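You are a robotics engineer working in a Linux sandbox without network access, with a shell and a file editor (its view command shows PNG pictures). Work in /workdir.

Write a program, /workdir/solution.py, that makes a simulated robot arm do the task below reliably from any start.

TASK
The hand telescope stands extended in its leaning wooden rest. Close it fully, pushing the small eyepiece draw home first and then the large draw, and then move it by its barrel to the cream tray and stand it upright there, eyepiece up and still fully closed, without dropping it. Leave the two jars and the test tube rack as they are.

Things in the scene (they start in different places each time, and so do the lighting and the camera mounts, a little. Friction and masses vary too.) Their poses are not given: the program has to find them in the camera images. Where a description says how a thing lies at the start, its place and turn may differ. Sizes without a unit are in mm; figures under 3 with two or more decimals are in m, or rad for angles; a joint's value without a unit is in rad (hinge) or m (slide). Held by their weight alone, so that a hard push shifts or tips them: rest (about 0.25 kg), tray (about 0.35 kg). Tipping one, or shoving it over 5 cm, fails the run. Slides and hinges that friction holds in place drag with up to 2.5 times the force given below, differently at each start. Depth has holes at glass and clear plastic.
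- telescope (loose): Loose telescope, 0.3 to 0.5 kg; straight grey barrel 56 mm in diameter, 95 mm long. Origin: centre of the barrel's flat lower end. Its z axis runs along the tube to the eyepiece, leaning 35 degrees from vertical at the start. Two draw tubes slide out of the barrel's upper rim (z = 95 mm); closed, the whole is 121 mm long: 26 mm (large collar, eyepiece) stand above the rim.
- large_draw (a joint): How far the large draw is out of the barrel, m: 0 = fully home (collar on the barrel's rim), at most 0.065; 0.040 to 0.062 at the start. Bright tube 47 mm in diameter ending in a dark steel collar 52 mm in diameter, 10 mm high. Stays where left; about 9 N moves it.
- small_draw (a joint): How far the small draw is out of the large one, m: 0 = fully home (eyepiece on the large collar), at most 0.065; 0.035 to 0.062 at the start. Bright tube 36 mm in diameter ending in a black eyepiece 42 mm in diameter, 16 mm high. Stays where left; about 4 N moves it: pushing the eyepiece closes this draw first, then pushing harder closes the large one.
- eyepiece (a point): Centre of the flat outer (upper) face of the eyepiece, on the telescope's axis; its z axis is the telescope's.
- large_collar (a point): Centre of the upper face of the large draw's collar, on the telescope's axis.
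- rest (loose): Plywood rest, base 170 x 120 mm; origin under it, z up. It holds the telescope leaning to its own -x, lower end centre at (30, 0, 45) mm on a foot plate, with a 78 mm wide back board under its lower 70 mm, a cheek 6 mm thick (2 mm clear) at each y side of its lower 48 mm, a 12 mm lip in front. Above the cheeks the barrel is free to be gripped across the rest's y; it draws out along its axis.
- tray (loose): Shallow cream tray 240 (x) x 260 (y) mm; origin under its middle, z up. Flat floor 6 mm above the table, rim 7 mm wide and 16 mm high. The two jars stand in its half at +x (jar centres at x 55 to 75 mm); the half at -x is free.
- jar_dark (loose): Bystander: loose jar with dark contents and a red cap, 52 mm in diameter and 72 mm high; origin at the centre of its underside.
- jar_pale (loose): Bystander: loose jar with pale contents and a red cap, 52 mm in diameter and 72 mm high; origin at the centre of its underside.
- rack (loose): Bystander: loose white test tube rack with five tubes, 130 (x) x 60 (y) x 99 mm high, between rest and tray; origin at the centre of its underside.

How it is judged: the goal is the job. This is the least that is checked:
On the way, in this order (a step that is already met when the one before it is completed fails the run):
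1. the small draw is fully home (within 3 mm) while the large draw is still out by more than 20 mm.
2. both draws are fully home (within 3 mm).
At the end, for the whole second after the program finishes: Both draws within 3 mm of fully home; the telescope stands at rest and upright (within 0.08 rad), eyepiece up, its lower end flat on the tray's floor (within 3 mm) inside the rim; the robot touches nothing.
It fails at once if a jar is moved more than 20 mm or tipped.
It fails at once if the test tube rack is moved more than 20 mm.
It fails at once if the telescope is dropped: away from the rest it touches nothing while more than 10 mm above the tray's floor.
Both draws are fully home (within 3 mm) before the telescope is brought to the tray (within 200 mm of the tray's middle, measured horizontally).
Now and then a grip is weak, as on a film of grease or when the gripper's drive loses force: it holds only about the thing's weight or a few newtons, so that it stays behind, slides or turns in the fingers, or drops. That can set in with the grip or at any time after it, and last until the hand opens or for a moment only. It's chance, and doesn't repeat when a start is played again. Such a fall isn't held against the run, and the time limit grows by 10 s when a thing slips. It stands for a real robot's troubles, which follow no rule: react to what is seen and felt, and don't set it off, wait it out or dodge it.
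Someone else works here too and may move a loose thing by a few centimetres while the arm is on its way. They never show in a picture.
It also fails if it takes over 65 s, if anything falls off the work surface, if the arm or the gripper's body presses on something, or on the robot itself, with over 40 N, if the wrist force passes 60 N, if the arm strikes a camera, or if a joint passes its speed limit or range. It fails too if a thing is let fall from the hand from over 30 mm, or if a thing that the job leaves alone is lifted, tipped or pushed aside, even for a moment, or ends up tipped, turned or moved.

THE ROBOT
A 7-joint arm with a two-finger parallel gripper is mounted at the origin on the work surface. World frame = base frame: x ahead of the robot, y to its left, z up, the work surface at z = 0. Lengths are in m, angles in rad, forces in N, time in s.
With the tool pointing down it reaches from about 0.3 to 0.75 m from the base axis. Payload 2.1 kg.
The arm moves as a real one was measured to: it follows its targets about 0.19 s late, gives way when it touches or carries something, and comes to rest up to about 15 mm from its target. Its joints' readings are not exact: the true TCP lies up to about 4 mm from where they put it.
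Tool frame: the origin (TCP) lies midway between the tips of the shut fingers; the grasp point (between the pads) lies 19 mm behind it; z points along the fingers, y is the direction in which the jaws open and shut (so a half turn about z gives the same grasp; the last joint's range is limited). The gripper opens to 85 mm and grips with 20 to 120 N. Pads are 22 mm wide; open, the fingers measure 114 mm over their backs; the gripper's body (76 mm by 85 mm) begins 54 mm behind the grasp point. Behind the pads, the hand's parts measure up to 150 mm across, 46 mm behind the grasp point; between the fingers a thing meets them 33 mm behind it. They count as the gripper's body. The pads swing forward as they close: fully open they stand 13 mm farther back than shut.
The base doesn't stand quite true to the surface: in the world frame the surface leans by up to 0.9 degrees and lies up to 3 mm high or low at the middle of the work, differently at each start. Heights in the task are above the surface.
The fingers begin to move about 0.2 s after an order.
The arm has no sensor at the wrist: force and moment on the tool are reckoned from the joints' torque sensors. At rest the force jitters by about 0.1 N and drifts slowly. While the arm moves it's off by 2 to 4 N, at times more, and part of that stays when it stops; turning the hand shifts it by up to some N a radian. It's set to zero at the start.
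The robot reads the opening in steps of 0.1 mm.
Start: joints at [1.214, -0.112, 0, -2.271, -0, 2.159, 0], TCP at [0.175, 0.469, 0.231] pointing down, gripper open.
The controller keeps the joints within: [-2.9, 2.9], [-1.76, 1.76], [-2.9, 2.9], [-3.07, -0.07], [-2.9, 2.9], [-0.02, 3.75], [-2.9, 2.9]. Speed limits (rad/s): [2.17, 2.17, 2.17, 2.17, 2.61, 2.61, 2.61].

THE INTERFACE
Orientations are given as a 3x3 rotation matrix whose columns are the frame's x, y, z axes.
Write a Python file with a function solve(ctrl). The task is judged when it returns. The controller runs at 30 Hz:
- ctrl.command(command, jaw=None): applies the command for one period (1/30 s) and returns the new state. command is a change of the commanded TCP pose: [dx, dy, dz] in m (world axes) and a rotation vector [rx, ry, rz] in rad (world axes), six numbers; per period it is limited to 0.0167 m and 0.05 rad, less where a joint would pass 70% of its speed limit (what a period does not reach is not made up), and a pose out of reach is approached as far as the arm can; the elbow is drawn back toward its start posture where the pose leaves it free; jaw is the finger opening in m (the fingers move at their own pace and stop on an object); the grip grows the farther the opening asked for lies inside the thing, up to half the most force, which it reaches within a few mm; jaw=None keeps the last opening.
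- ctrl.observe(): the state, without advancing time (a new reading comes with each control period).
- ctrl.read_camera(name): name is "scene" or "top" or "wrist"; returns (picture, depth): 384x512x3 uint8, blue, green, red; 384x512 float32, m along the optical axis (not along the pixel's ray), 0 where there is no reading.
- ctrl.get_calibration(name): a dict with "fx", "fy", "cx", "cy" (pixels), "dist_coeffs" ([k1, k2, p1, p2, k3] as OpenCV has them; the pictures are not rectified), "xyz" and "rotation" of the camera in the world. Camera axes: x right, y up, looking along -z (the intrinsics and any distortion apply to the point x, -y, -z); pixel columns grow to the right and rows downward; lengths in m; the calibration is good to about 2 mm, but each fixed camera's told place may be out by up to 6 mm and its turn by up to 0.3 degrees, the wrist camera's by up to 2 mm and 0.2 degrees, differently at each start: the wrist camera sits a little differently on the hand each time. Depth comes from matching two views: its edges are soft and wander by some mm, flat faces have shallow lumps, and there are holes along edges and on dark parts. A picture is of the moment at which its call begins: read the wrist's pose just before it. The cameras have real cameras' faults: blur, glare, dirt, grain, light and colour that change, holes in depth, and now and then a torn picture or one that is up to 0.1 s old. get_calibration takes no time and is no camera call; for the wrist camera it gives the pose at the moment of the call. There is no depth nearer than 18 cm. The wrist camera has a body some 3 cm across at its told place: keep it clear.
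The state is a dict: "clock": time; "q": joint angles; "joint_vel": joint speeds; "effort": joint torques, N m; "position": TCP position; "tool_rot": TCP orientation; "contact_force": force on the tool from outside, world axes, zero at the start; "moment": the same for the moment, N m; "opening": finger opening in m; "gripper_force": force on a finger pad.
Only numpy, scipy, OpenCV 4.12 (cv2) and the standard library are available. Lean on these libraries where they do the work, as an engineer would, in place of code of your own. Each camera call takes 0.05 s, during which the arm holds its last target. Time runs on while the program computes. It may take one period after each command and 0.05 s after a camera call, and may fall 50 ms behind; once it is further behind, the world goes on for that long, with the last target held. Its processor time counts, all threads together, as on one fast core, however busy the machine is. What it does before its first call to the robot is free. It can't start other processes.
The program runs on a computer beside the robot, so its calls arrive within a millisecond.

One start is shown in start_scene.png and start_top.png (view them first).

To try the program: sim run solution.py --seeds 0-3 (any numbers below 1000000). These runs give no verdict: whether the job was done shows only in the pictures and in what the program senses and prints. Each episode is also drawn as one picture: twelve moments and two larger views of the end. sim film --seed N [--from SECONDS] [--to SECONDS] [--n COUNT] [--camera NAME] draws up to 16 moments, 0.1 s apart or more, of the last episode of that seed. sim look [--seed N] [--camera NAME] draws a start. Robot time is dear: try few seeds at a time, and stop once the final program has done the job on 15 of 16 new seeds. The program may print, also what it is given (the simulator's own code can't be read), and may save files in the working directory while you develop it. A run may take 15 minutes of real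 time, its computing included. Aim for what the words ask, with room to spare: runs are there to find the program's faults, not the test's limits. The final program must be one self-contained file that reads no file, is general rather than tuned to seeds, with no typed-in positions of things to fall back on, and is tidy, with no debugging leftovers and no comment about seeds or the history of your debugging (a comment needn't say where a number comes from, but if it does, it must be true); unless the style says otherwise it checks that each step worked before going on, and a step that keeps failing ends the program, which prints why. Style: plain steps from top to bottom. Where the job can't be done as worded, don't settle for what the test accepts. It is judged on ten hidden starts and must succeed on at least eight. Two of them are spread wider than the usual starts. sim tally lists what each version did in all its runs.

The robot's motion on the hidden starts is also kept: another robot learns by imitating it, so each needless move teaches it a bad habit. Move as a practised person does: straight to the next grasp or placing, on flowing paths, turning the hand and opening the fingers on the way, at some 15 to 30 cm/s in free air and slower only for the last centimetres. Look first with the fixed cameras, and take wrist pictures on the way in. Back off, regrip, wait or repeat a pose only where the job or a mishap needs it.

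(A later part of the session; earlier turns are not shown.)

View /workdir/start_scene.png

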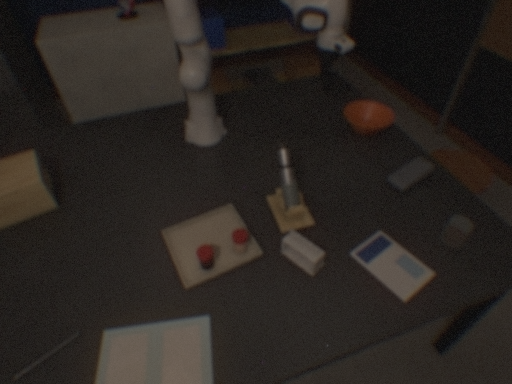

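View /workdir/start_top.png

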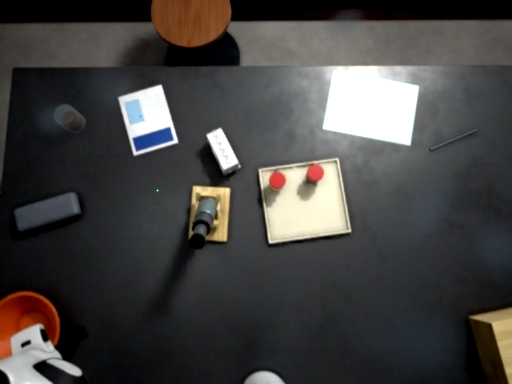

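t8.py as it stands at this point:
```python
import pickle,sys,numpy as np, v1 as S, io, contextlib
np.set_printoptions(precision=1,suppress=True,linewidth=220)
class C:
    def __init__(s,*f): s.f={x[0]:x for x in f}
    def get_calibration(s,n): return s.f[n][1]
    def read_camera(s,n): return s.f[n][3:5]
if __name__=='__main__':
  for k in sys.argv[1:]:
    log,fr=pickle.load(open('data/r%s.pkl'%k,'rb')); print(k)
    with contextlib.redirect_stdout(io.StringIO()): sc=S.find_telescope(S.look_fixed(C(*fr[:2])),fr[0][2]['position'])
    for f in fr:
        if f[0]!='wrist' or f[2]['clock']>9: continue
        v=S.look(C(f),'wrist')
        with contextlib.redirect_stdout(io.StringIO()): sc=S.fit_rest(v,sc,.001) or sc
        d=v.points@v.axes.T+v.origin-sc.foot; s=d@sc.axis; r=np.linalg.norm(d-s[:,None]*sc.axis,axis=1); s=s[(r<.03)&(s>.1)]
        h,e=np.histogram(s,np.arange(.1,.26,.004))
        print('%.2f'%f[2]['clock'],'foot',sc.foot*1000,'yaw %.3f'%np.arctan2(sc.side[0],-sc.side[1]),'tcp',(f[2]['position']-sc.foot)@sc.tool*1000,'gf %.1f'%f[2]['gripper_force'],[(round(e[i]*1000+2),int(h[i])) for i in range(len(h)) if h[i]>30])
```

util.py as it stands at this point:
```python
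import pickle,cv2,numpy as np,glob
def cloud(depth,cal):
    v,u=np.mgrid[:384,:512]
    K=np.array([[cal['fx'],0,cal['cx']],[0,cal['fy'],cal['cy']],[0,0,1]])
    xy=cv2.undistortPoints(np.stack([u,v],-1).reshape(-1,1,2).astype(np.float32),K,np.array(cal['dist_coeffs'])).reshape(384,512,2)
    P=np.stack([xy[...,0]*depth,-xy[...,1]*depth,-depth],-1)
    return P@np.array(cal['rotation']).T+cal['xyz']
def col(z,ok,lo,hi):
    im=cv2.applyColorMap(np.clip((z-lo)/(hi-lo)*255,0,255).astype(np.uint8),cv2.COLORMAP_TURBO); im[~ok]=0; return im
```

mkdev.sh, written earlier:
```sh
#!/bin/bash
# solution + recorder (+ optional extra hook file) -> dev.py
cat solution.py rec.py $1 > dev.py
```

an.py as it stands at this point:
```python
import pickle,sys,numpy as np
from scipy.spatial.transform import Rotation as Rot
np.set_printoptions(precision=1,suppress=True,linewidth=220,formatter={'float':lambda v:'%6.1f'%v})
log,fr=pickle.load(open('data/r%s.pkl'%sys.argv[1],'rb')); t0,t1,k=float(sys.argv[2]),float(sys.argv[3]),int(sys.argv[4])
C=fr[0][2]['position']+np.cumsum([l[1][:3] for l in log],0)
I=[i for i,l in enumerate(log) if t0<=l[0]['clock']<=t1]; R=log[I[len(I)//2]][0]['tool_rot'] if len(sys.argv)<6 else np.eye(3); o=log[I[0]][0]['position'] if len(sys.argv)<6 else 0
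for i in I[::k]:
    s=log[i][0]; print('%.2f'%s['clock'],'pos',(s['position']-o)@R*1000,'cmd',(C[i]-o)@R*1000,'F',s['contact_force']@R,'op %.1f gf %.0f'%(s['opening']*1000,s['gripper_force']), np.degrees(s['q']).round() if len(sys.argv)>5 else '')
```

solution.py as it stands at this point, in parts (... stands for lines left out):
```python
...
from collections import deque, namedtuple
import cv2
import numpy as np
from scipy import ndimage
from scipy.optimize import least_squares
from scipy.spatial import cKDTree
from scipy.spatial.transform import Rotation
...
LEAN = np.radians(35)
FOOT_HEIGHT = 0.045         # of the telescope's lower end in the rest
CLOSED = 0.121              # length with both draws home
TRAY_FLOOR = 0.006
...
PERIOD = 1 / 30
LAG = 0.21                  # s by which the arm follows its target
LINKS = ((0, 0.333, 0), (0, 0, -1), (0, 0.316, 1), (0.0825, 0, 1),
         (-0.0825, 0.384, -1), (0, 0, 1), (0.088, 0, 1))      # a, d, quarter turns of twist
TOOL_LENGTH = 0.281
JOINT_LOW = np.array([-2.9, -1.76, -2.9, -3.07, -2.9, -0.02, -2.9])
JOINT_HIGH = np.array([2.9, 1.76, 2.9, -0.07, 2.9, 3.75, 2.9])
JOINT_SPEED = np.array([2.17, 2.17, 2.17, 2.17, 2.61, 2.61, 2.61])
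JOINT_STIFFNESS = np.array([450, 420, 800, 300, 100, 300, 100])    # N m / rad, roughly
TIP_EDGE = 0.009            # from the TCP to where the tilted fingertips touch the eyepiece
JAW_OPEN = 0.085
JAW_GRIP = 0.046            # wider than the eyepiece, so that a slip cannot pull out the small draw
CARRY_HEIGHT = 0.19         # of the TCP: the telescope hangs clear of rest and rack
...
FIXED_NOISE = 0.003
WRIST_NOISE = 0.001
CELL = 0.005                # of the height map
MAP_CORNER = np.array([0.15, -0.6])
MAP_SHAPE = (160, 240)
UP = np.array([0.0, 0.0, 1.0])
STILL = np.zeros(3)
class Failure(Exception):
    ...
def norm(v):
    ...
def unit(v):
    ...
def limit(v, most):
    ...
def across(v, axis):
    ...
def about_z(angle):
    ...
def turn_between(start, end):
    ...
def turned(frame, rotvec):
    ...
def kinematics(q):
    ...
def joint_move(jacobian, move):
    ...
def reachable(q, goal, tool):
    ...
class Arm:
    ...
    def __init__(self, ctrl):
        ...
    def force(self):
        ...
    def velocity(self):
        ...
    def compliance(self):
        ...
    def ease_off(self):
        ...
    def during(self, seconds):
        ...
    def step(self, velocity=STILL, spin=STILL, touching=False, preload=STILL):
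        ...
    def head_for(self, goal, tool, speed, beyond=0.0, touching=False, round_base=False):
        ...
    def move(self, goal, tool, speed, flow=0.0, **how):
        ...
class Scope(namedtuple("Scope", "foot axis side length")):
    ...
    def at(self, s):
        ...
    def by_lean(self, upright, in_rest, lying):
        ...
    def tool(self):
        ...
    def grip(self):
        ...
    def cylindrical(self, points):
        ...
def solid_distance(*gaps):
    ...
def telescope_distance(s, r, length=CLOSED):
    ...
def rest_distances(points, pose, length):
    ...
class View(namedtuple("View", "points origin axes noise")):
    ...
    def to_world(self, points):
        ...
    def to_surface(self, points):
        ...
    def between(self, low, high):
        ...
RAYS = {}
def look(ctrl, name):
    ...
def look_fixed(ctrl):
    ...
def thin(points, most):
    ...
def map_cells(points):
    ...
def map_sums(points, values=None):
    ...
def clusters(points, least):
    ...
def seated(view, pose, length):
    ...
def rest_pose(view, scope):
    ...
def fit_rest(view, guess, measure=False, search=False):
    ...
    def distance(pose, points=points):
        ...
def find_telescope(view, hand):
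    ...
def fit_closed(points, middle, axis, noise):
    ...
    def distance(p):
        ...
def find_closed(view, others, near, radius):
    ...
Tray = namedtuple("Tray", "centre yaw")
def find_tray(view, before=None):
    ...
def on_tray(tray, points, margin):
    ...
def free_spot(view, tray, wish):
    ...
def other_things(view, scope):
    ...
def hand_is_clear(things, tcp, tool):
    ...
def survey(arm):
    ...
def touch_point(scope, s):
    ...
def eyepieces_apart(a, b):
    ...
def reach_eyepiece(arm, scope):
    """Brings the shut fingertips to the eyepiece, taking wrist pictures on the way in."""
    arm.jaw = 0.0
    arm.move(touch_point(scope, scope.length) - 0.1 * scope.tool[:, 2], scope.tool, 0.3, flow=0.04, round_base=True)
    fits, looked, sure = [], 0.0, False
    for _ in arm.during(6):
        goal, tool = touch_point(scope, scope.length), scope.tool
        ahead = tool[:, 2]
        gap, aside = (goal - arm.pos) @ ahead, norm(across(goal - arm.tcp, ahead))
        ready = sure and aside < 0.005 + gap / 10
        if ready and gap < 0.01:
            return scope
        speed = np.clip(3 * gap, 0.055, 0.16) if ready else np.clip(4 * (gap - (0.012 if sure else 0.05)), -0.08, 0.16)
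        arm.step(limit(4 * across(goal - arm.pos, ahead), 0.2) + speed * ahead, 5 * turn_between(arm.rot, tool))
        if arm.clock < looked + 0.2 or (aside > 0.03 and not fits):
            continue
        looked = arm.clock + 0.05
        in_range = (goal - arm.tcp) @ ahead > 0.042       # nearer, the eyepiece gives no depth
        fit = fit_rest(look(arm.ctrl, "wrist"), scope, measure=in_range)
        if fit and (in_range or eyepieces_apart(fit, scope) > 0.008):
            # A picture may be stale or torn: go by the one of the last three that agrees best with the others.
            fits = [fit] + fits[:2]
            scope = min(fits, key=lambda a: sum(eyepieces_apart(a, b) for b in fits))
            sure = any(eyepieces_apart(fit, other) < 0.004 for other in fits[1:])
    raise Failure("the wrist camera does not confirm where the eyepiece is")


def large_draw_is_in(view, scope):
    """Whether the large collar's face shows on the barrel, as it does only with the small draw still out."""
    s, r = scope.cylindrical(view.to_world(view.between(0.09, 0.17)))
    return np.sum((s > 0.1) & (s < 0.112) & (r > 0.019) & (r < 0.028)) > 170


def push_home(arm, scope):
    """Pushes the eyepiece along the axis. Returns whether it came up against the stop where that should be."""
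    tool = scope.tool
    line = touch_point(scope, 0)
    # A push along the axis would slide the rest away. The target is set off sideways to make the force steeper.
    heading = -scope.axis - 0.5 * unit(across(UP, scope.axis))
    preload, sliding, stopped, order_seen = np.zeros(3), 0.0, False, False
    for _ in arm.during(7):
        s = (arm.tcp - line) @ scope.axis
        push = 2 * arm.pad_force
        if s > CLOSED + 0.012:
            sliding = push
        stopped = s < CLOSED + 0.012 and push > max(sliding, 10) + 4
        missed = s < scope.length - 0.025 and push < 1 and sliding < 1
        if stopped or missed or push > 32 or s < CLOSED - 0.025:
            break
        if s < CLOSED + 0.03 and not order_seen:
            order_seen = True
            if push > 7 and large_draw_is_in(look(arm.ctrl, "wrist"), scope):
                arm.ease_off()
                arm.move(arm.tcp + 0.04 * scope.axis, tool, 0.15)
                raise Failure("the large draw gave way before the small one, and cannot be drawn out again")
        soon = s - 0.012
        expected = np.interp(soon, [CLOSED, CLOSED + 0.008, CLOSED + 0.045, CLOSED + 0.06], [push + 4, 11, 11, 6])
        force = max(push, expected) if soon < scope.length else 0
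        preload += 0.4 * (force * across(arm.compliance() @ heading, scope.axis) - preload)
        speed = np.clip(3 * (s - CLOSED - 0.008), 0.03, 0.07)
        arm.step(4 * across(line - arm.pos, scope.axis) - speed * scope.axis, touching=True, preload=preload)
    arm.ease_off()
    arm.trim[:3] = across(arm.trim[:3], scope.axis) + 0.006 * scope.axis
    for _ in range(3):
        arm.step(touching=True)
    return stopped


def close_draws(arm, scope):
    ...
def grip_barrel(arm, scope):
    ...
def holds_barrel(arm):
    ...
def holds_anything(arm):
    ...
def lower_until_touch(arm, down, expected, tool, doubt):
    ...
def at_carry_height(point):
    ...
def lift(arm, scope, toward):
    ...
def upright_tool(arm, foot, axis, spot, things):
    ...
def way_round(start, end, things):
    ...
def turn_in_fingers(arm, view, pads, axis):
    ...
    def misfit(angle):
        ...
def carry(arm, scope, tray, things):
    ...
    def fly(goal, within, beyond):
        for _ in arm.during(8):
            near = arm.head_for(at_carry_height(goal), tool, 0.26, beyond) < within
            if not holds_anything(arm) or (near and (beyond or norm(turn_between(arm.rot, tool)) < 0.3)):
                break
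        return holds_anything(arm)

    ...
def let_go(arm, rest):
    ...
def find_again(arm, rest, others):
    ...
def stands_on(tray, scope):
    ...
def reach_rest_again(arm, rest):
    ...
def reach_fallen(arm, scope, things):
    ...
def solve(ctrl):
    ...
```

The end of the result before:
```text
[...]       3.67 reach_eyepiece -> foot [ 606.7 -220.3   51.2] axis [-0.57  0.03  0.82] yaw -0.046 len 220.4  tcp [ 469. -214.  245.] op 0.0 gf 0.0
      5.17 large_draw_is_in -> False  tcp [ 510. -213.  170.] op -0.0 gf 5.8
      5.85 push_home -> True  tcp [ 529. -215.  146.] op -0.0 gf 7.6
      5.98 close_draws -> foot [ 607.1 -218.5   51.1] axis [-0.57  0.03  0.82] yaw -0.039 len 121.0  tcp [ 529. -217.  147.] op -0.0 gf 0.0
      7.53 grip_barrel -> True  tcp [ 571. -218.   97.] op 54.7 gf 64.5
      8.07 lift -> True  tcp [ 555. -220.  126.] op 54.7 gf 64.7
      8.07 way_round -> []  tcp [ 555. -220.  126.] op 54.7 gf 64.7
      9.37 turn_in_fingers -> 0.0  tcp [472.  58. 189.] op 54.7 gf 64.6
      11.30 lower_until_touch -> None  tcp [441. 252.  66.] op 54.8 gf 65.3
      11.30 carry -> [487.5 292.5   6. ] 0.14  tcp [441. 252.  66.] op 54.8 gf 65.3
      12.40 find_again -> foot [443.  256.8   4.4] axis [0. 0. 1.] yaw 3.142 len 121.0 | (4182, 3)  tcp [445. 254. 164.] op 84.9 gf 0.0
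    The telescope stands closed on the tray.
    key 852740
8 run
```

```bash
cd /workdir; cat > t18.py <<'E'
import pickle,sys,glob,numpy as np, solution as S, cv2
from t8 import C
from util import col
np.set_printoptions(precision=1,suppress=True,linewidth=220)
ims=[];pl=[]
for k in sys.argv[1:]:
    log,fr=pickle.load(open('data/r%s.pkl'%k,'rb')); sc=S.find_telescope(S.look_fixed(C(*fr[:2])),fr[0][2]['position']); W=[f for f in fr if f[0]=='wrist']
    for f in W[1:3]: sc=S.fit_rest(S.look(C(f),'wrist'),sc,True) or sc
    St=[l[0] for l in log]; on=[s for s in St if s['gripper_force']>1.5 and s['opening']<.002]
    print(k,' '.join('%.0f:%.1f'%((s['position']-S.touch_point(sc,0))@sc.axis*1e3,2*s['gripper_force']) for s in on[::4]))
    for f in [f for f in W if f[2]['gripper_force']>2 and f[2]['opening']<.002][:1]:
        v=S.look(C(f),'wrist'); s,r=sc.cylindrical(v.to_world(v.between(.09,.2))); print('   ',np.histogram(s[(r>.019)&(r<.028)],np.arange(.084,.15,.004))[0]); ims.append(np.vstack([f[3][130:280,190:370],col(f[4],f[4]>0,.15,.3)[130:280,190:370]]))
    t=np.array([s['clock'] for s in St]); X=np.array([s['position'] for s in St]); v=np.linalg.norm(np.gradient(X,t,axis=0),axis=1)
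    im=np.full((200,1440,3),255,np.uint8)
    for y,c in((v*500,(0,0,0)),(X[:,2]*500,(255,0,0)),(np.array([s['opening'] for s in St])*500,(0,150,0)),(np.array([s['contact_force'][2] for s in St])*4+60,(0,0,255))): cv2.polylines(im,[np.int32(np.c_[t*90,195-y])],False,c)
    pl.append(im)
cv2.imwrite('w.png',np.vstack(pl[:6]+[cv2.copyMakeBorder(np.hstack(ims),0,0,0,1440-180*len(ims),0)]))
E
python3 t18.py 997930 722388 022763 801489 538392 936282 611576 852740
```

View /workdir/w.png

```text
997930 227:8.7 225:8.7 221:8.9 214:9.0 207:9.0 198:9.0 188:9.1 179:9.1 169:9.1 160:9.6 151:9.5 140:9.5 132:9.5 126:9.3 121:13.1 121:14.4 121:5.6
    [  0   0   0   1   7 157   0   0   0   0   0   0   0   0   0   0]
722388 215:7.0 211:7.0 205:7.2 197:7.3 188:7.3 179:7.3 170:11.5 162:11.5 154:11.6 142:11.6 134:11.5 129:11.3 125:17.6
    [ 3  3  3 35 91  8  9  0  1  1  4  6  2  0  0  0]
022763 217:8.1 212:7.8 207:7.9 200:8.1 191:8.1 183:8.1 175:11.5 167:11.5 159:11.6 150:11.6 138:11.6 130:11.5 124:11.3 121:19.0
    [0 0 2 3 0 0 0 0 0 0 1 1 0 0 0 0]
801489 239:8.3 235:8.1 230:8.3 223:8.4 214:8.5 205:8.5 196:8.5 187:8.5 179:9.6 170:9.6 161:9.6 153:9.6 141:9.6 133:9.6 126:9.4 121:9.3 121:13.4
    [ 0  1 18 19  4  1  0  0  0  0  3  3  0  0  0  0]
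538392 228:8.0 224:7.8 219:8.0 212:8.2 203:8.2 195:8.2 186:8.2 177:11.5 169:11.5 162:11.6 153:11.6 141:11.6 133:11.5 126:11.4 121:11.3 118:26.0 118:9.9
    [0 4 2 0 0 0 0 0 0 0 0 1 0 0 0 0]
936282 220:4.1 215:4.0 209:4.1 201:4.3 192:4.3 182:4.3 172:11.4 169:11.2 165:11.4 158:11.6 149:11.7 135:11.6 127:11.5 122:11.3 121:14.7
    [  9  15 105  21   1   2   2   3   3   8   8   0   0   0   0   0]
611576 232:5.5 227:4.7 222:4.9 214:5.1 205:5.1 195:5.1 186:5.1 178:5.1 169:11.4 165:11.3 159:11.5 151:11.6 139:11.6 131:11.5 124:11.3 121:21.1 121:4.0
    [0 0 0 0 0 0 0 0 0 0 0 0 0 0 0 0]
852740 218:4.6 212:4.5 205:4.7 197:4.8 188:4.8 179:4.8 171:11.4 165:11.4 159:11.5 151:11.6 139:11.6 131:11.5 124:11.3 121:17.9 121:6.6
    [ 0  0 17 26  1  2  0  0  0  0  3  2  0  0  0  0]
```

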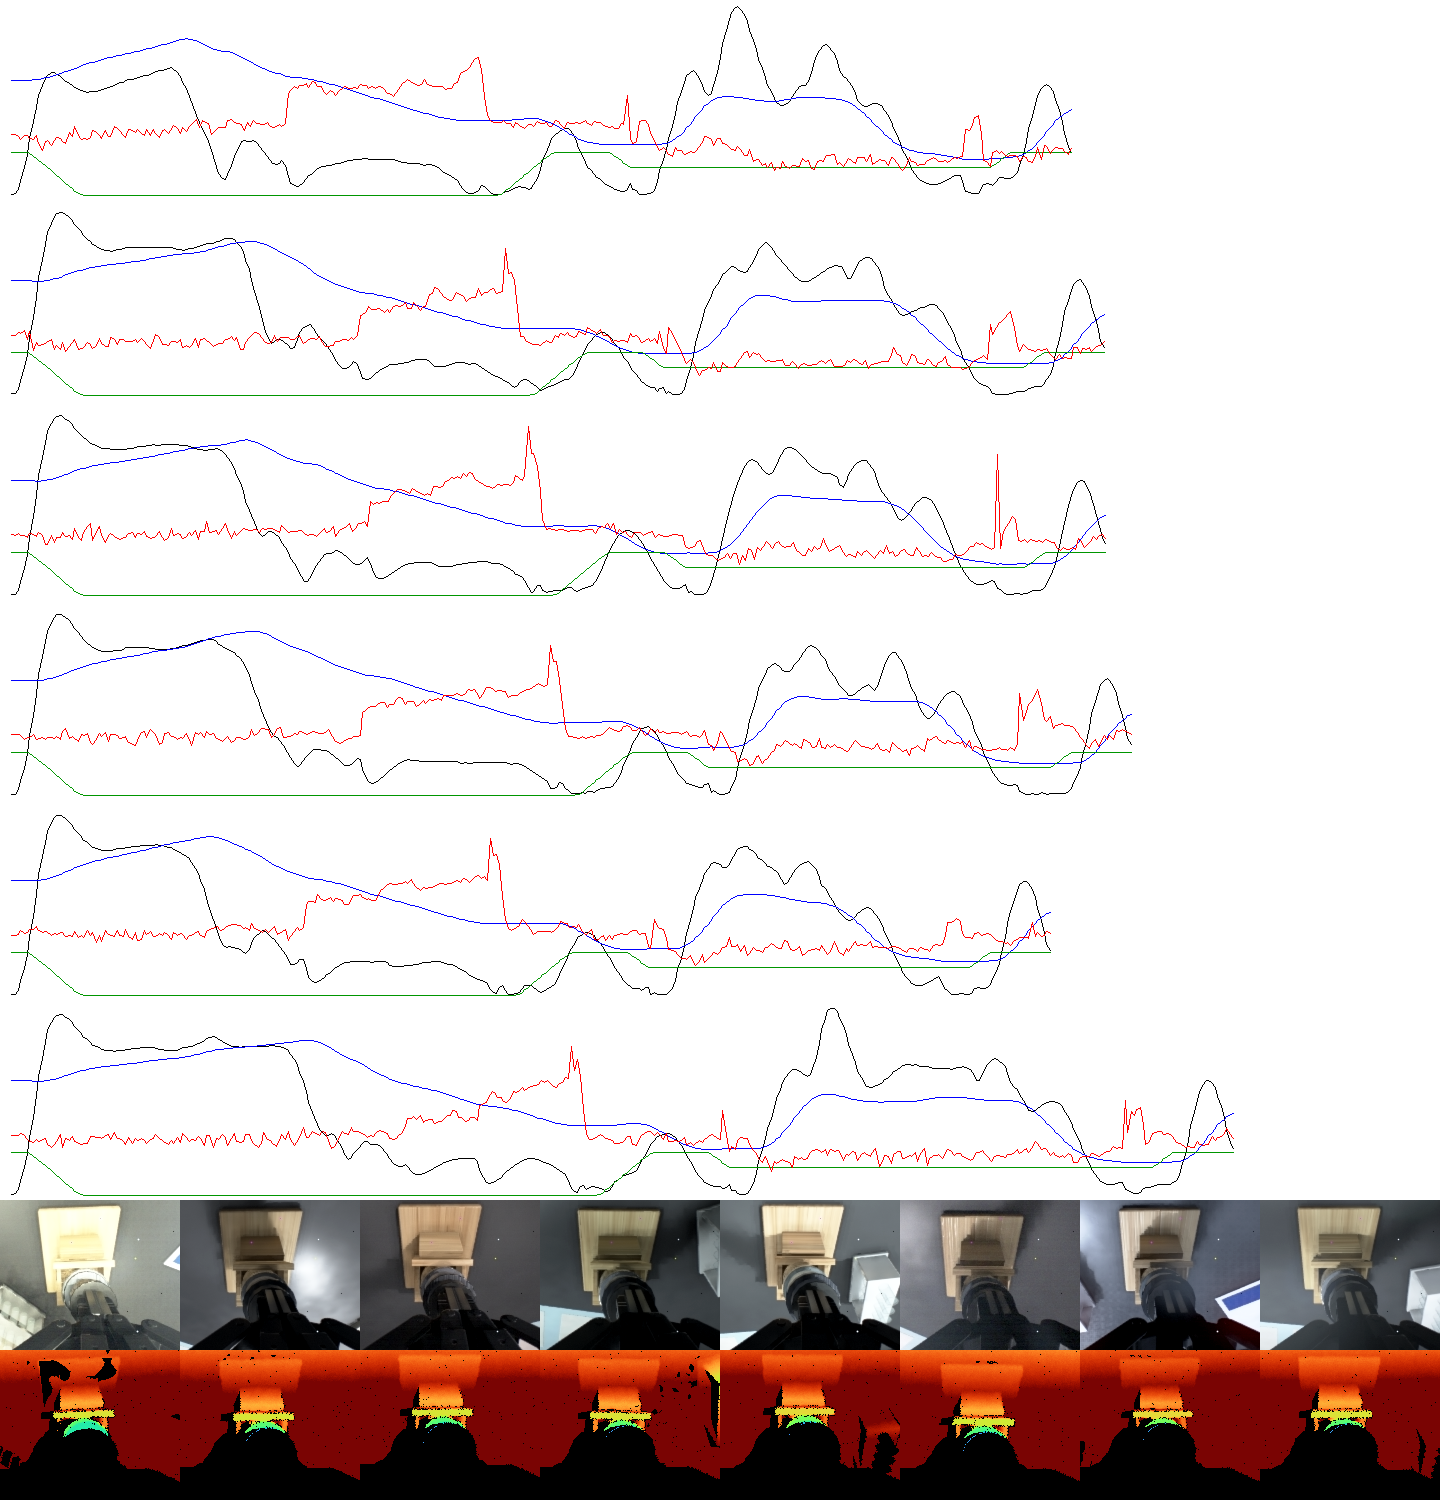

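```bash
cd /workdir; cat > edlib.py <<'E'
s=open('solution.py').read()
def rep(a,b):
    global s
    assert s.count(a)==1,(s.count(a),a); s=s.replace(a,b)
def between(a,b,new):
    global s
    i=s.index(a); j=s.index(b,i) if b else len(s); s=s[:i]+new+s[j:]
def save(): open('solution.py','w').write(s)
E
python3 - <<'E'
from edlib import *
rep('''    s, r = scope.cylindrical(view.to_world(view.between(0.09, 0.17)))
    return np.sum((s > 0.1) & (s < 0.112) & (r > 0.019) & (r < 0.028)) > 170''','''    scope = fit_rest(view, scope) or scope
    s, r = scope.cylindrical(view.to_world(view.between(0.09, 0.17)))
    return np.sum((s > 0.101) & (s < 0.112) & (r > 0.019) & (r < 0.027)) > 80''')
rep('''            if push > 7 and large_draw_is_in(''','''            if 8 < push < 10.5 and large_draw_is_in(''')
rep('''            order_seen = True
''','''            order_seen = True        # the order can only be wrong if this drag is within both draws' ranges
''')
rep("scope.tool, 0.3, flow=0.04","scope.tool, 0.27, flow=0.04")
rep("tool, 0.26, beyond)","tool, 0.24, beyond)")
save()
E
cat > hook_slip.py <<'E'

import os
_cmd=Rec.command
def _slip(s,cmd,jaw=None):
    st=s.c.observe()
    if not hasattr(s,'plan'):
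        key='%06d'%(int(abs(s.frames[0][1]['xyz']@[1e7,3e7,7e7]))%1000000)
        s.plan=eval(open('/workdir/plan.txt').read()).get(key,(9,0,0)); s.t0=None; print('PLAN',s.plan)
    if s.t0 is None and st['gripper_force']>40 and st['opening']>.05: s.t0=st['clock']
    if s.t0 is not None and s.plan[0]<=st['clock']-s.t0<s.plan[0]+s.plan[1] and jaw==JAW_GRIP: jaw=s.plan[2]
    return _cmd(s,cmd,jaw)
Rec.command=_slip
E
echo "{'538392':(0,.6,.0565),'611576':(.65,.3,.058),'852740':(1.3,.3,.058),'801489':(2.2,.3,.058)}" > plan.txt
./mkdev.sh hook_slip.py; sim run dev.py --seeds 13,15,16,12 | grep -v 'survey\|reach_eye\|push_home\|way_round'
```

```text
seed 13: ran (17.4 s)
  peaks (forces smoothed over 0.04 s; joint_speed as a share of its limit): {'wrist_N': 21.62, 'joint_speed': 0.36}
  printed:
    PLAN (0, 0.6, 0.0565)
      5.93 close_draws -> foot [ 610.  -112.4   47.3] axis [-0.53  0.2   0.82] yaw -0.365 len 121.0  tcp [539. -89. 143.] op -0.0 gf 1.0
      7.48 grip_barrel -> True  tcp [ 577. -100.   93.] op 54.7 gf 64.4
      8.55 lower_until_touch -> None  tcp [570. -96. 123.] op 50.2 gf 62.7
      8.55 lift -> False  tcp [570. -96. 123.] op 50.2 gf 62.7
      8.55 carry -> [547.5 267.5   6. ] -0.21  tcp [570. -96. 123.] op 50.2 gf 62.7
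      9.55 find_again -> foot [ 610.  -112.4   47.3] axis [-0.53  0.2   0.82] yaw -0.365 len 121.0 | (2141, 3)  tcp [539. -82. 168.] op 84.9 gf 0.0
    The telescope is not standing on the tray; gripping it again.
      9.82 reach_rest_again -> foot [ 611.4 -111.7   47.7] axis [-0.53  0.2   0.82] yaw -0.373 len 121.0  tcp [521. -79. 176.] op 84.9 gf 0.0
      11.60 grip_barrel -> True  tcp [578. -99.  95.] op 54.6 gf 65.1
      12.17 lift -> True  tcp [560. -92. 127.] op 54.6 gf 64.5
      13.00 turn_in_fingers -> 0.0  tcp [501.  72. 196.] op 54.6 gf 64.6
      14.90 lower_until_touch -> None  tcp [489. 255.  71.] op 54.6 gf 65.2
      14.90 carry -> [537.5 272.5   6. ] -0.21  tcp [489. 255.  71.] op 54.6 gf 65.2
      16.00 find_closed -> foot [483.3 257.7   4.8] axis [0. 0. 1.] yaw 3.142 len 121.0  tcp [493. 255. 169.] op 84.9 gf 0.0
      16.00 find_again -> foot [483.3 257.7   4.8] axis [0. 0. 1.] yaw 3.142 len 121.0 | (3887, 3)  tcp [493. 255. 169.] op 84.9 gf 0.0
    The telescope stands closed on the tray.
    key 538392
seed 15: ran (11.03 s)
  peaks (forces smoothed over 0.04 s; joint_speed as a share of its limit): {'wrist_N': 17.91, 'joint_speed': 0.43}
  printed:
    PLAN (0.65, 0.3, 0.058)
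      5.35 close_draws -> foot [649.7 177.   47. ] axis [-0.56  0.18  0.81] yaw -0.335 len 121.0  tcp [577. 200. 144.] op -0.0 gf 0.0
      6.90 grip_barrel -> True  tcp [616. 191.  93.] op 54.7 gf 65.1
      7.47 lift -> True  tcp [597. 202. 125.] op 54.7 gf 65.1
      8.13 carry -> [ 527.5 -212.5    6. ] -0.07  tcp [538.  91. 203.] op 46.4 gf 0.0
      8.53 find_closed -> foot [399.2 151.5  28.9] axis [0.99 0.1  0.  ] yaw 0.105 len 121.0  tcp [518.  22. 193.] op 73.3 gf 0.0
      8.53 find_again -> foot [399.2 151.5  28.9] axis [0.99 0.1  0.  ] yaw 0.105 len 121.0 | (3993, 3)  tcp [518.  22. 193.] op 73.3 gf 0.0
    The telescope is not standing on the tray; gripping it again.
      9.33 find_closed -> foot [505.3 153.6  27.6] axis [-0.99 -0.12 -0.01] yaw -3.020 len 121.0  tcp [516. 138. 209.] op 84.9 gf 0.0
      9.68 find_closed -> foot [505.1 153.6  28. ] axis [-0.99 -0.12 -0.02] yaw -3.021 len 121.0  tcp [516. 135. 208.] op 84.9 gf 0.0
    Stopped: the hand cannot get at the telescope where it is now
    key 611576
seed 16: ran (28.93 s)
  peaks (forces smoothed over 0.04 s; joint_speed as a share of its limit): {'wrist_N': 18.61, 'joint_speed': 0.71}
  printed:
    PLAN (1.3, 0.3, 0.058)
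      6.10 close_draws -> foot [ 607.8 -219.1   51.1] axis [-0.57  0.03  0.82] yaw -0.048 len 121.0  tcp [ 529. -217.  148.] op 0.0 gf 0.0
      7.65 grip_barrel -> True  tcp [ 572. -218.   97.] op 54.8 gf 64.2
      8.18 lift -> True  tcp [ 555. -220.  126.] op 54.8 gf 64.5
      9.55 carry -> [487.5 282.5   6. ] 0.14  tcp [475.  57. 194.] op 46.4 gf 0.0
      9.95 find_closed -> foot [636.9  81.7  21.3] axis [-0.86 -0.49  0.11] yaw -2.627 len 121.0  tcp [467. 122. 187.] op 73.3 gf 0.0
      9.95 find_again -> foot [636.9  81.7  21.3] axis [-0.86 -0.49  0.11] yaw -2.627 len 121.0 | (4111, 3)  tcp [467. 122. 187.] op 73.3 gf 0.0
    The telescope is not standing on the tray; gripping it again.
      11.05 find_closed -> foot [536.6  24.3  31.6] axis [ 0.9   0.43 -0.  ] yaw 0.444 len 121.0  tcp [642.  52. 204.] op 84.9 gf 0.0
      11.40 find_closed -> foot [536.4  24.3  31.6] axis [ 0.9   0.43 -0.  ] yaw 0.442 len 121.0  tcp [655.  50. 204.] op 84.9 gf 0.0
      12.38 reach_fallen -> foot [536.4  24.3  31.6] axis [ 0.9   0.43 -0.  ] yaw 0.442 len 121.0  tcp [634.  68. 119.] op 84.9 gf 0.0
      15.18 grip_barrel -> True  tcp [588.  52.  23.] op 54.2 gf 66.3
      15.65 lower_until_touch -> None  tcp [592.  52.  48.] op 47.7 gf 2.4
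      15.65 lift -> False  tcp [592.  52.  48.] op 47.7 gf 2.4
      15.65 carry -> [487.5 282.5   6. ] 0.14  tcp [592.  52.  48.] op 47.7 gf 2.4
      16.82 find_closed -> foot [535.7  27.8  26.2] axis [0.89 0.45 0.01] yaw 0.466 len 121.0  tcp [595.  54. 145.] op 85.0 gf 0.0
      16.82 find_again -> foot [535.7  27.8  26.2] axis [0.89 0.45 0.01] yaw 0.466 len 121.0 | (4131, 3)  tcp [595.  54. 145.] op 85.0 gf 0.0
    The telescope is not standing on the tray; gripping it again.
      18.02 find_closed -> foot [538.   26.3  31.9] axis [ 0.9   0.43 -0.  ] yaw 0.443 len 121.0  tcp [638.  78. 207.] op 85.0 gf 0.0
      18.90 reach_fallen -> foot [538.   26.3  31.9] axis [ 0.9   0.43 -0.  ] yaw 0.443 len 121.0  tcp [633.  84. 133.] op 85.0 gf 0.0
      21.30 grip_barrel -> True  tcp [588.  53.  24.] op 54.1 gf 66.1
      22.20 lift -> True  tcp [587.  61. 144.] op 54.1 gf 66.1
      24.37 turn_in_fingers -> 0.0  tcp [470. 202. 186.] op 54.1 gf 66.2
      26.43 lower_until_touch -> None  tcp [442. 248.  65.] op 54.1 gf 66.5
      26.43 carry -> [487.5 297.5   6. ] 0.14  tcp [442. 248.  65.] op 54.1 gf 66.5
      27.53 find_closed -> foot [432.9 251.8   6.3] axis [0. 0. 1.] yaw 3.142 len 121.0  tcp [446. 250. 165.] op 85.0 gf 0.0
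      27.53 find_again -> foot [432.9 251.8   6.3] axis [0. 0. 1.] yaw 3.142 len 121.0 | (4122, 3)  tcp [446. 250. 165.] op 85.0 gf 0.0
    The telescope stands closed on the tray.
    key 852740
seed 12: ran (22.48 s)
  peaks (forces smoothed over 0.04 s; joint_speed as a share of its limit): {'wrist_N': 18.09, 'joint_speed': 0.58}
  printed:
    PLAN (2.2, 0.3, 0.058)
      5.77 large_draw_is_in -> False  tcp [ 577. -206.  168.] op -0.0 gf 4.8
      6.58 close_draws -> foot [ 675.5 -209.3   50.4] axis [-0.58  0.01  0.81] yaw -0.005 len 121.0  tcp [ 596. -209.  146.] op 0.0 gf 0.0
      8.13 grip_barrel -> True  tcp [ 639. -210.   96.] op 54.7 gf 64.5
      8.70 lift -> True  tcp [ 618. -214.  131.] op 54.7 gf 64.7
      9.83 turn_in_fingers -> 0.0  tcp [480. -28. 189.] op 54.7 gf 64.7
      10.90 lower_until_touch -> None  tcp [440. 153. 142.] op 46.4 gf 0.0
      10.90 carry -> [492.5 172.5   6. ] -0.14  tcp [440. 153. 142.] op 46.4 gf 0.0
      11.83 find_closed -> foot [504.8 188.1  31.7] axis [-0.41  0.91  0.02] yaw 1.998 len 121.0  tcp [442. 153. 186.] op 84.9 gf 0.0
      11.83 find_again -> foot [504.8 188.1  31.7] axis [-0.41  0.91  0.02] yaw 1.998 len 121.0 | (3880, 3)  tcp [442. 153. 186.] op 84.9 gf 0.0
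    The telescope is not standing on the tray; gripping it again.
      12.73 find_closed -> foot [505.3 183.5  35. ] axis [-0.39  0.92 -0.02] yaw 1.968 len 121.0  tcp [524. 241. 213.] op 84.9 gf 0.0
      14.28 reach_fallen -> foot [505.3 183.5  35. ] axis [-0.39  0.92 -0.02] yaw -1.173 len 121.0  tcp [466. 278. 129.] op 84.9 gf 0.0
      16.08 grip_barrel -> True  tcp [483. 241.  23.] op 54.4 gf 66.4
      16.95 lift -> True  tcp [487. 242. 139.] op 54.4 gf 66.3
      18.25 turn_in_fingers -> 0.0  tcp [451. 216. 187.] op 54.4 gf 66.2
      19.98 lower_until_touch -> None  tcp [448. 220.  66.] op 54.4 gf 66.5
      19.98 carry -> [492.5 177.5   6. ] -0.14  tcp [448. 220.  66.] op 54.4 gf 66.5
      21.08 find_closed -> foot [459.6 219.4   9.9] axis [0. 0. 1.] yaw 3.142 len 121.0  tcp [456. 221. 164.] op 85.0 gf 0.0
      21.08 find_again -> foot [459.6 219.4   9.9] axis [0. 0. 1.] yaw 3.142 len 121.0 | (3921, 3)  tcp [456. 221. 164.] op 85.0 gf 0.0
    The telescope stands closed on the tray.
    key 801489
seed 12 drawn, picture: /workdir/pics/film_44_12.png
seed 13 drawn, picture: /workdir/pics/film_44_13.png
seed 15 drawn, picture: /workdir/pics/film_44_15.png
seed 16 drawn, picture: /workdir/pics/film_44_16.png
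4 run
```

View /workdir/pics/film_44_15.png

View /workdir/pics/film_44_16.png

```bash
cd /workdir; python3 an.py 852740 11.4 16.2 3 w | cut -c1-180; sim film --seed 16 --from 8.8 --to 10.4 --n 12 --camera scene
```

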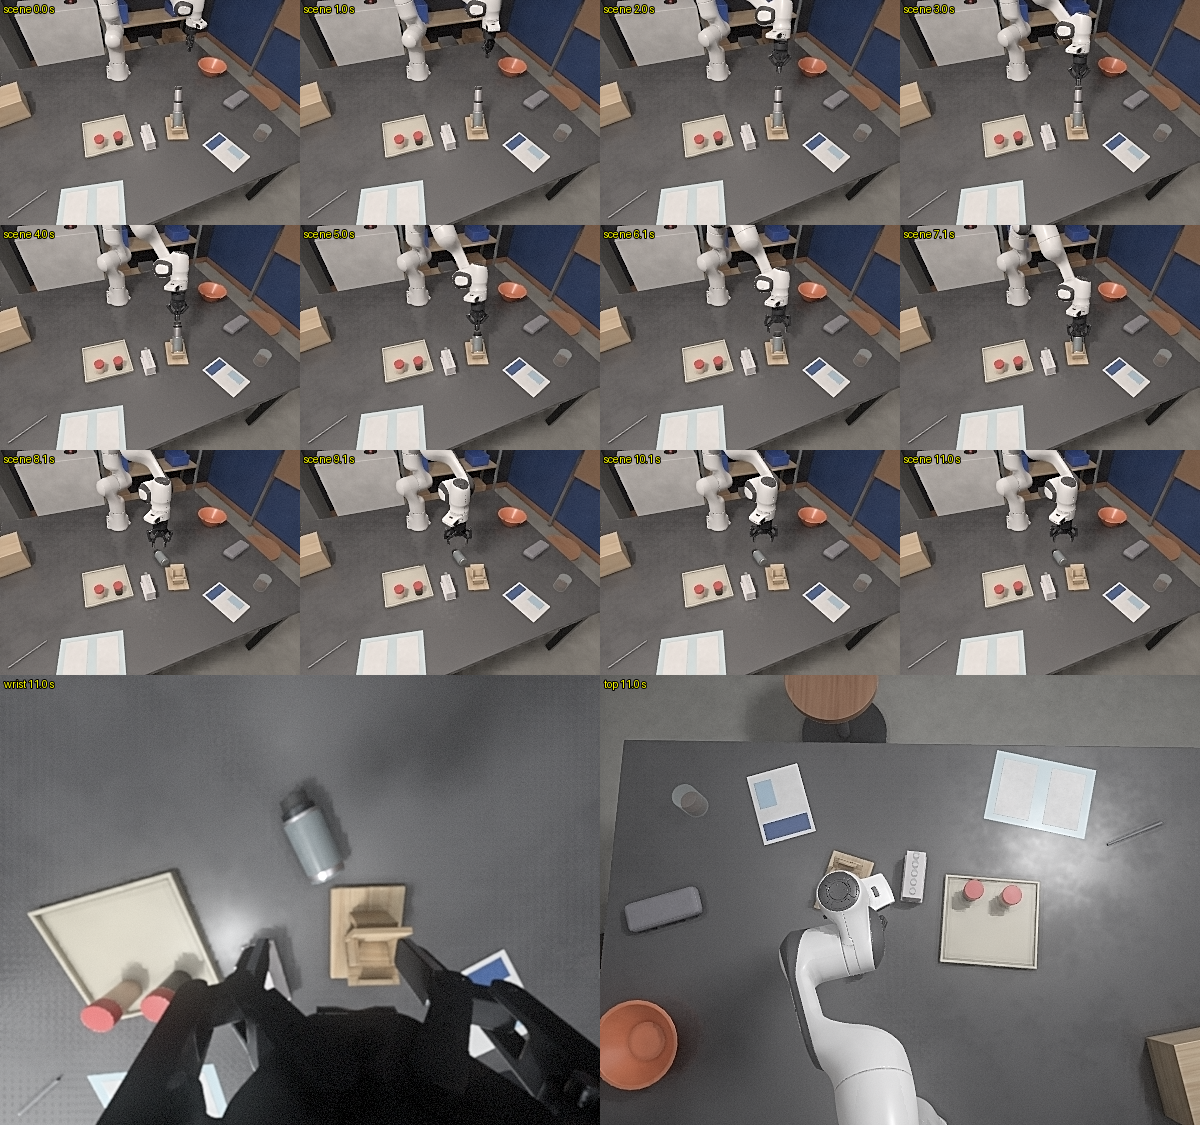

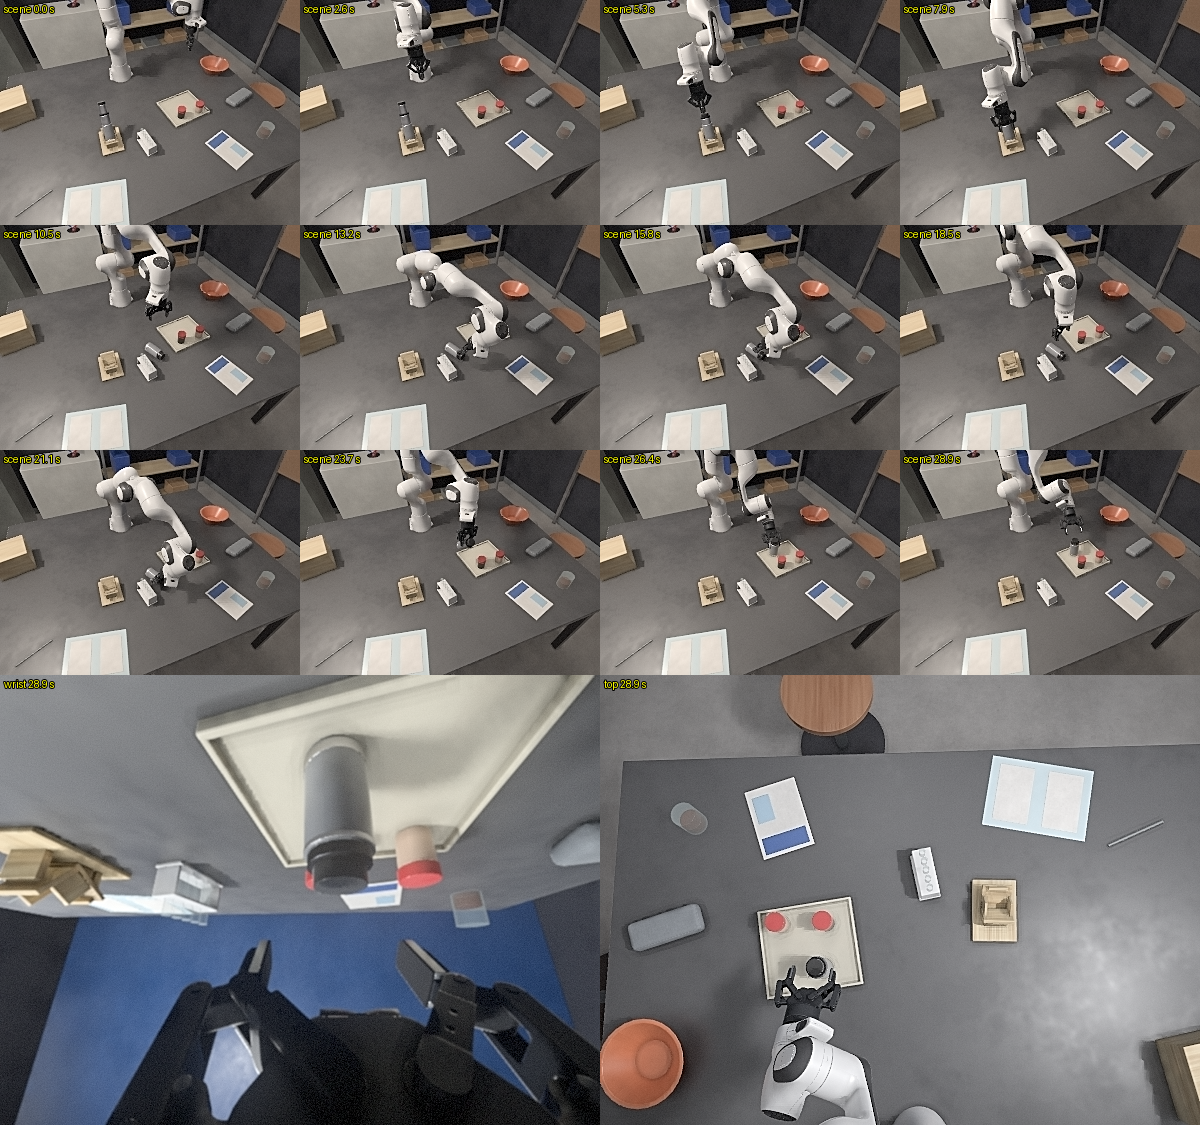

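```text
11.40 pos [ 655.0   50.1  204.3] cmd [ 652.0   45.1  217.9] F [  -3.5    3.1   -1.4] op 84.9 gf 0 [  -1.0   21.0    6.0  -98.0   -2.0  119.0    8.0]
11.55 pos [ 655.1   50.0  206.3] cmd [ 649.0   48.8  204.1] F [  -4.3    2.6    0.1] op 84.9 gf 0 [  -1.0   21.0    6.0  -97.0   -2.0  119.0    8.0]
11.65 pos [ 650.2   50.5  204.0] cmd [ 647.4   51.5  194.0] F [  -5.0    1.2   -0.6] op 84.9 gf 0 [  -0.0   21.0    5.0  -97.0   -2.0  118.0    8.0]
11.75 pos [ 643.1   52.4  198.1] cmd [ 647.3   54.5  182.2] F [  -4.4    0.8    1.7] op 84.9 gf 0 [   0.0   22.0    5.0  -96.0   -2.0  116.0    7.0]
11.85 pos [ 636.6   55.2  190.1] cmd [ 649.1   57.7  169.5] F [  -6.0   -0.0    1.1] op 84.9 gf 0 [   1.0   25.0    5.0  -94.0   -3.0  112.0    6.0]
11.95 pos [ 633.5   58.4  180.7] cmd [ 652.2   60.7  156.4] F [  -6.5    1.2    0.0] op 84.9 gf 0 [   2.0   28.0    5.0  -89.0   -4.0  106.0    4.0]
12.05 pos [ 634.7   61.7  169.9] cmd [ 655.9   63.5  143.7] F [  -7.0   -0.1    4.3] op 84.9 gf 0 [   3.0   33.0    5.0  -82.0   -5.0  100.0    2.0]
12.15 pos [ 637.0   64.8  156.7] cmd [ 659.1   65.9  132.0] F [  -5.8    1.1    2.6] op 84.9 gf 0 [   4.0   39.0    5.0  -74.0   -6.0   94.0   -0.0]
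12.25 pos [ 636.9   66.7  140.6] cmd [ 662.0   68.0  122.3] F [  -4.9    1.0    4.8] op 84.9 gf 0 [   5.0   45.0    5.0  -67.0   -7.0   88.0   -2.0]
12.35 pos [ 635.0   67.6  124.0] cmd [ 665.2   70.2  114.8] F [  -7.0    1.3    2.8] op 84.9 gf 0 [   5.0   51.0    5.0  -60.0   -8.0   83.0   -4.0]
12.45 pos [ 632.3   68.0  109.2] cmd [ 668.7   72.3  110.4] F [  -4.4    0.7    4.5] op 84.9 gf 0 [   6.0   56.0    4.0  -52.0   -8.0   79.0   -5.0]
12.55 pos [ 629.7   64.1   97.8] cmd [ 672.2   74.2  108.0] F [  -6.4    2.5    1.0] op 84.9 gf 0 [   7.0   61.0    3.0  -46.0   -8.0   74.0   -7.0]
12.65 pos [ 638.6   58.6   96.9] cmd [ 674.8   77.1  106.4] F [  -6.4   -0.9    0.1] op 84.9 gf 0 [   9.0   65.0    0.0  -39.0   -8.0   72.0   -9.0]
12.75 pos [ 644.6   58.8  106.7] cmd [ 674.5   80.6  103.2] F [  -3.6   -2.0    2.5] op 84.9 gf 0 [  10.0   67.0   -2.0  -34.0   -6.0   70.0  -11.0]
12.85 pos [ 644.8   63.9  115.2] cmd [ 672.8   83.4   96.5] F [  -3.8    0.0    2.5] op 84.9 gf 0 [  11.0   68.0   -4.0  -31.0   -6.0   68.0  -13.0]
12.95 pos [ 641.8   70.0  116.6] cmd [ 670.6   84.5   87.4] F [  -3.6    0.3    3.6] op 84.9 gf 0 [  12.0   68.0   -5.0  -30.0   -5.0   67.0  -14.0]
13.05 pos [ 637.6   74.3  110.3] cmd [ 668.5   84.0   77.7] F [  -4.2    0.2    2.8] op 85.0 gf 0 [  13.0   69.0   -6.0  -30.0   -5.0   67.0  -14.0]
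13.15 pos [ 633.2   75.5   99.1] cmd [ 667.0   82.4   69.0] F [  -3.4   -0.8    5.2] op 85.0 gf 0 [  13.0   70.0   -6.0  -30.0   -5.0   66.0  -15.0]
13.25 pos [ 628.8   73.9   86.6] cmd [ 665.9   80.4   62.4] F [  -2.6    0.4    3.8] op 85.0 gf 0 [  13.0   71.0   -7.0  -30.0   -5.0   66.0  -15.0]
13.35 pos [ 625.1   70.7   75.9] cmd [ 665.1   78.7   57.9] F [  -4.0    0.9    2.6] op 84.9 gf 0 [  13.0   72.0   -7.0  -30.0   -4.0   66.0  -16.0]
13.45 pos [ 622.5   67.8   68.3] cmd [ 664.5   77.5   54.9] F [  -2.4    1.2    4.8] op 85.0 gf 0 [  13.0   73.0   -7.0  -30.0   -4.0   66.0  -16.0]
13.55 pos [ 620.9   66.0   63.7] cmd [ 663.8   76.6   52.5] F [  -2.9   -0.6    5.0] op 85.0 gf 0 [  13.0   74.0   -8.0  -30.0   -4.0   66.0  -17.0]
13.65 pos [ 619.6   64.9   61.4] cmd [ 662.7   75.7   50.0] F [  -2.4   -0.5    4.4] op 85.0 gf 0 [  13.0   74.0   -8.0  -30.0   -4.0   66.0  -17.0]
13.75 pos [ 618.7   64.4   60.1] cmd [ 661.2   74.7   47.2] F [  -2.9   -0.4    3.6] op 85.0 gf 0 [  13.0   74.0   -8.0  -30.0   -4.0   66.0  -17.0]
13.85 pos [ 617.9   63.7   58.8] cmd [ 659.3   73.5   43.8] F [  -4.2    0.1    4.1] op 85.0 gf 0 [  13.0   74.0   -8.0  -30.0   -4.0   66.0  -17.0]
13.95 pos [ 615.9   62.8   56.0] cmd [ 657.0   72.3   40.0] F [  -3.4   -0.6    5.1] op 85.0 gf 0 [  13.0   74.0   -8.0  -30.0   -4.0   66.0  -17.0]
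14.05 pos [ 614.7   61.2   50.2] cmd [ 654.6   71.0   36.3] F [  -3.8   -1.3    4.4] op 85.0 gf 0 [  13.0   74.0   -8.0  -32.0   -4.0   67.0  -17.0]
14.15 pos [ 613.4   59.3   44.0] cmd [ 651.7   69.7   33.0] F [  -4.0    0.8    4.1] op 85.0 gf 0 [  13.0   73.0   -8.0  -34.0   -4.0   69.0  -17.0]
14.25 pos [ 611.9   57.1   39.1] cmd [ 647.9   68.4   29.7] F [  -3.9    0.9    3.6] op 85.0 gf 0 [  13.0   72.0   -8.0  -36.0   -4.0   70.0  -17.0]
14.35 pos [ 610.1   54.9   35.4] cmd [ 643.2   67.0   25.6] F [  -4.1    1.2    2.7] op 85.0 gf 0 [  13.0   71.0   -8.0  -39.0   -4.0   72.0  -17.0]
14.45 pos [ 607.6   53.0   32.2] cmd [ 638.6   65.9   21.9] F [  -4.4    0.3    2.1] op 85.0 gf 0 [  13.0   70.0   -8.0  -42.0   -4.0   73.0  -17.0]
14.55 pos [ 603.9   51.6   28.9] cmd [ 635.3   65.5   19.8] F [  -4.0    1.0    2.3] op 85.0 gf 0 [  14.0   68.0   -8.0  -46.0   -4.0   75.0  -17.0]
14.65 pos [ 599.4   50.6   26.3] cmd [ 632.9   65.4   18.3] F [  -5.5    0.8    3.6] op 85.0 gf 0 [  14.0   67.0   -8.0  -49.0   -4.0   77.0  -17.0]
14.75 pos [ 595.1   50.3   24.6] cmd [ 631.5   65.5   17.3] F [  -4.3    0.4    3.5] op 85.0 gf 0 [  14.0   65.0   -8.0  -51.0   -4.0   78.0  -17.0]
14.85 pos [ 591.7   50.6   23.7] cmd [ 630.9   65.5   16.4] F [  -3.6   -0.4    4.9] op 85.0 gf 0 [  14.0   64.0   -8.0  -53.0   -4.0   78.0  -17.0]
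14.95 pos [ 589.2   51.0   23.3] cmd [ 631.1   65.4   15.8] F [  -3.5    0.6    4.6] op 81.6 gf 0 [  14.0   64.0   -8.0  -55.0   -4.0   79.0  -17.0]
15.05 pos [ 587.8   51.4   23.1] cmd [ 631.8   65.2   15.2] F [  -2.8    0.3    3.5] op 68.1 gf 0 [  14.0   63.0   -8.0  -55.0   -4.0   79.0  -17.0]
15.15 pos [ 587.6   51.4   23.2] cmd [ 632.8   64.9   14.7] F [ -11.0   -4.8    6.6] op 54.2 gf 67 [  14.0   63.0   -8.0  -56.0   -4.0   80.0  -17.0]
15.25 pos [ 588.1   51.9   23.3] cmd [ 633.2   64.7   17.9] F [  -2.5    0.1    4.4] op 54.2 gf 67 [  14.0   63.0   -8.0  -56.0   -4.0   80.0  -17.0]
15.35 pos [ 588.2   52.0   23.4] cmd [ 633.4   64.6   31.8] F [  -3.5    0.4    1.3] op 54.2 gf 66 [  14.0   63.0   -8.0  -56.0   -4.0   80.0  -17.0]
15.45 pos [ 588.7   52.1   24.5] cmd [ 633.4   64.5   49.4] F [  -4.6   -0.4   -1.0] op 54.8 gf 39 [  14.0   63.0   -8.0  -56.0   -4.0   80.0  -17.0]
15.55 pos [ 591.0   52.3   30.9] cmd [ 633.1   64.3   69.1] F [  -3.8   -0.2   -0.5] op 54.9 gf 23 [  14.0   62.0   -8.0  -56.0   -4.0   80.0  -17.0]
15.65 pos [ 592.0   51.7   48.4] cmd [ 632.4   64.6   79.8] F [  -4.8    0.2    7.9] op 47.7 gf 2 [  14.0   61.0   -8.0  -56.0   -4.0   78.0  -17.0]
15.75 pos [ 594.4   52.6   70.1] cmd [ 635.8   64.8   42.8] F [  -5.1    0.3    4.5] op 46.0 gf 0 [  14.0   59.0   -8.0  -56.0   -4.0   77.0  -17.0]
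15.85 pos [ 595.7   54.0   77.3] cmd [ 635.8   64.8   42.8] F [  -5.2    0.9    5.0] op 46.0 gf 0 [  14.0   58.0   -8.0  -56.0   -4.0   77.0  -17.0]
15.95 pos [ 592.3   54.2   69.8] cmd [ 635.8   64.8   42.8] F [  -4.5   -2.4    3.9] op 59.1 gf 0 [  14.0   58.0   -7.0  -57.0   -4.0   77.0  -17.0]
16.05 pos [ 588.7   53.7   59.9] cmd [ 636.0   64.4   43.8] F [  -4.3   -0.5    2.1] op 73.3 gf 0 [  14.0   59.0   -7.0  -58.0   -4.0   78.0  -17.0]
16.15 pos [ 586.7   53.1   54.1] cmd [ 637.0   64.0   56.3] F [  -2.8    0.8    3.0] op 84.6 gf 0 [  14.0   60.0   -7.0  -58.0   -4.0   78.0  -17.0]
picture: /workdir/pics/part_3_16.png
```

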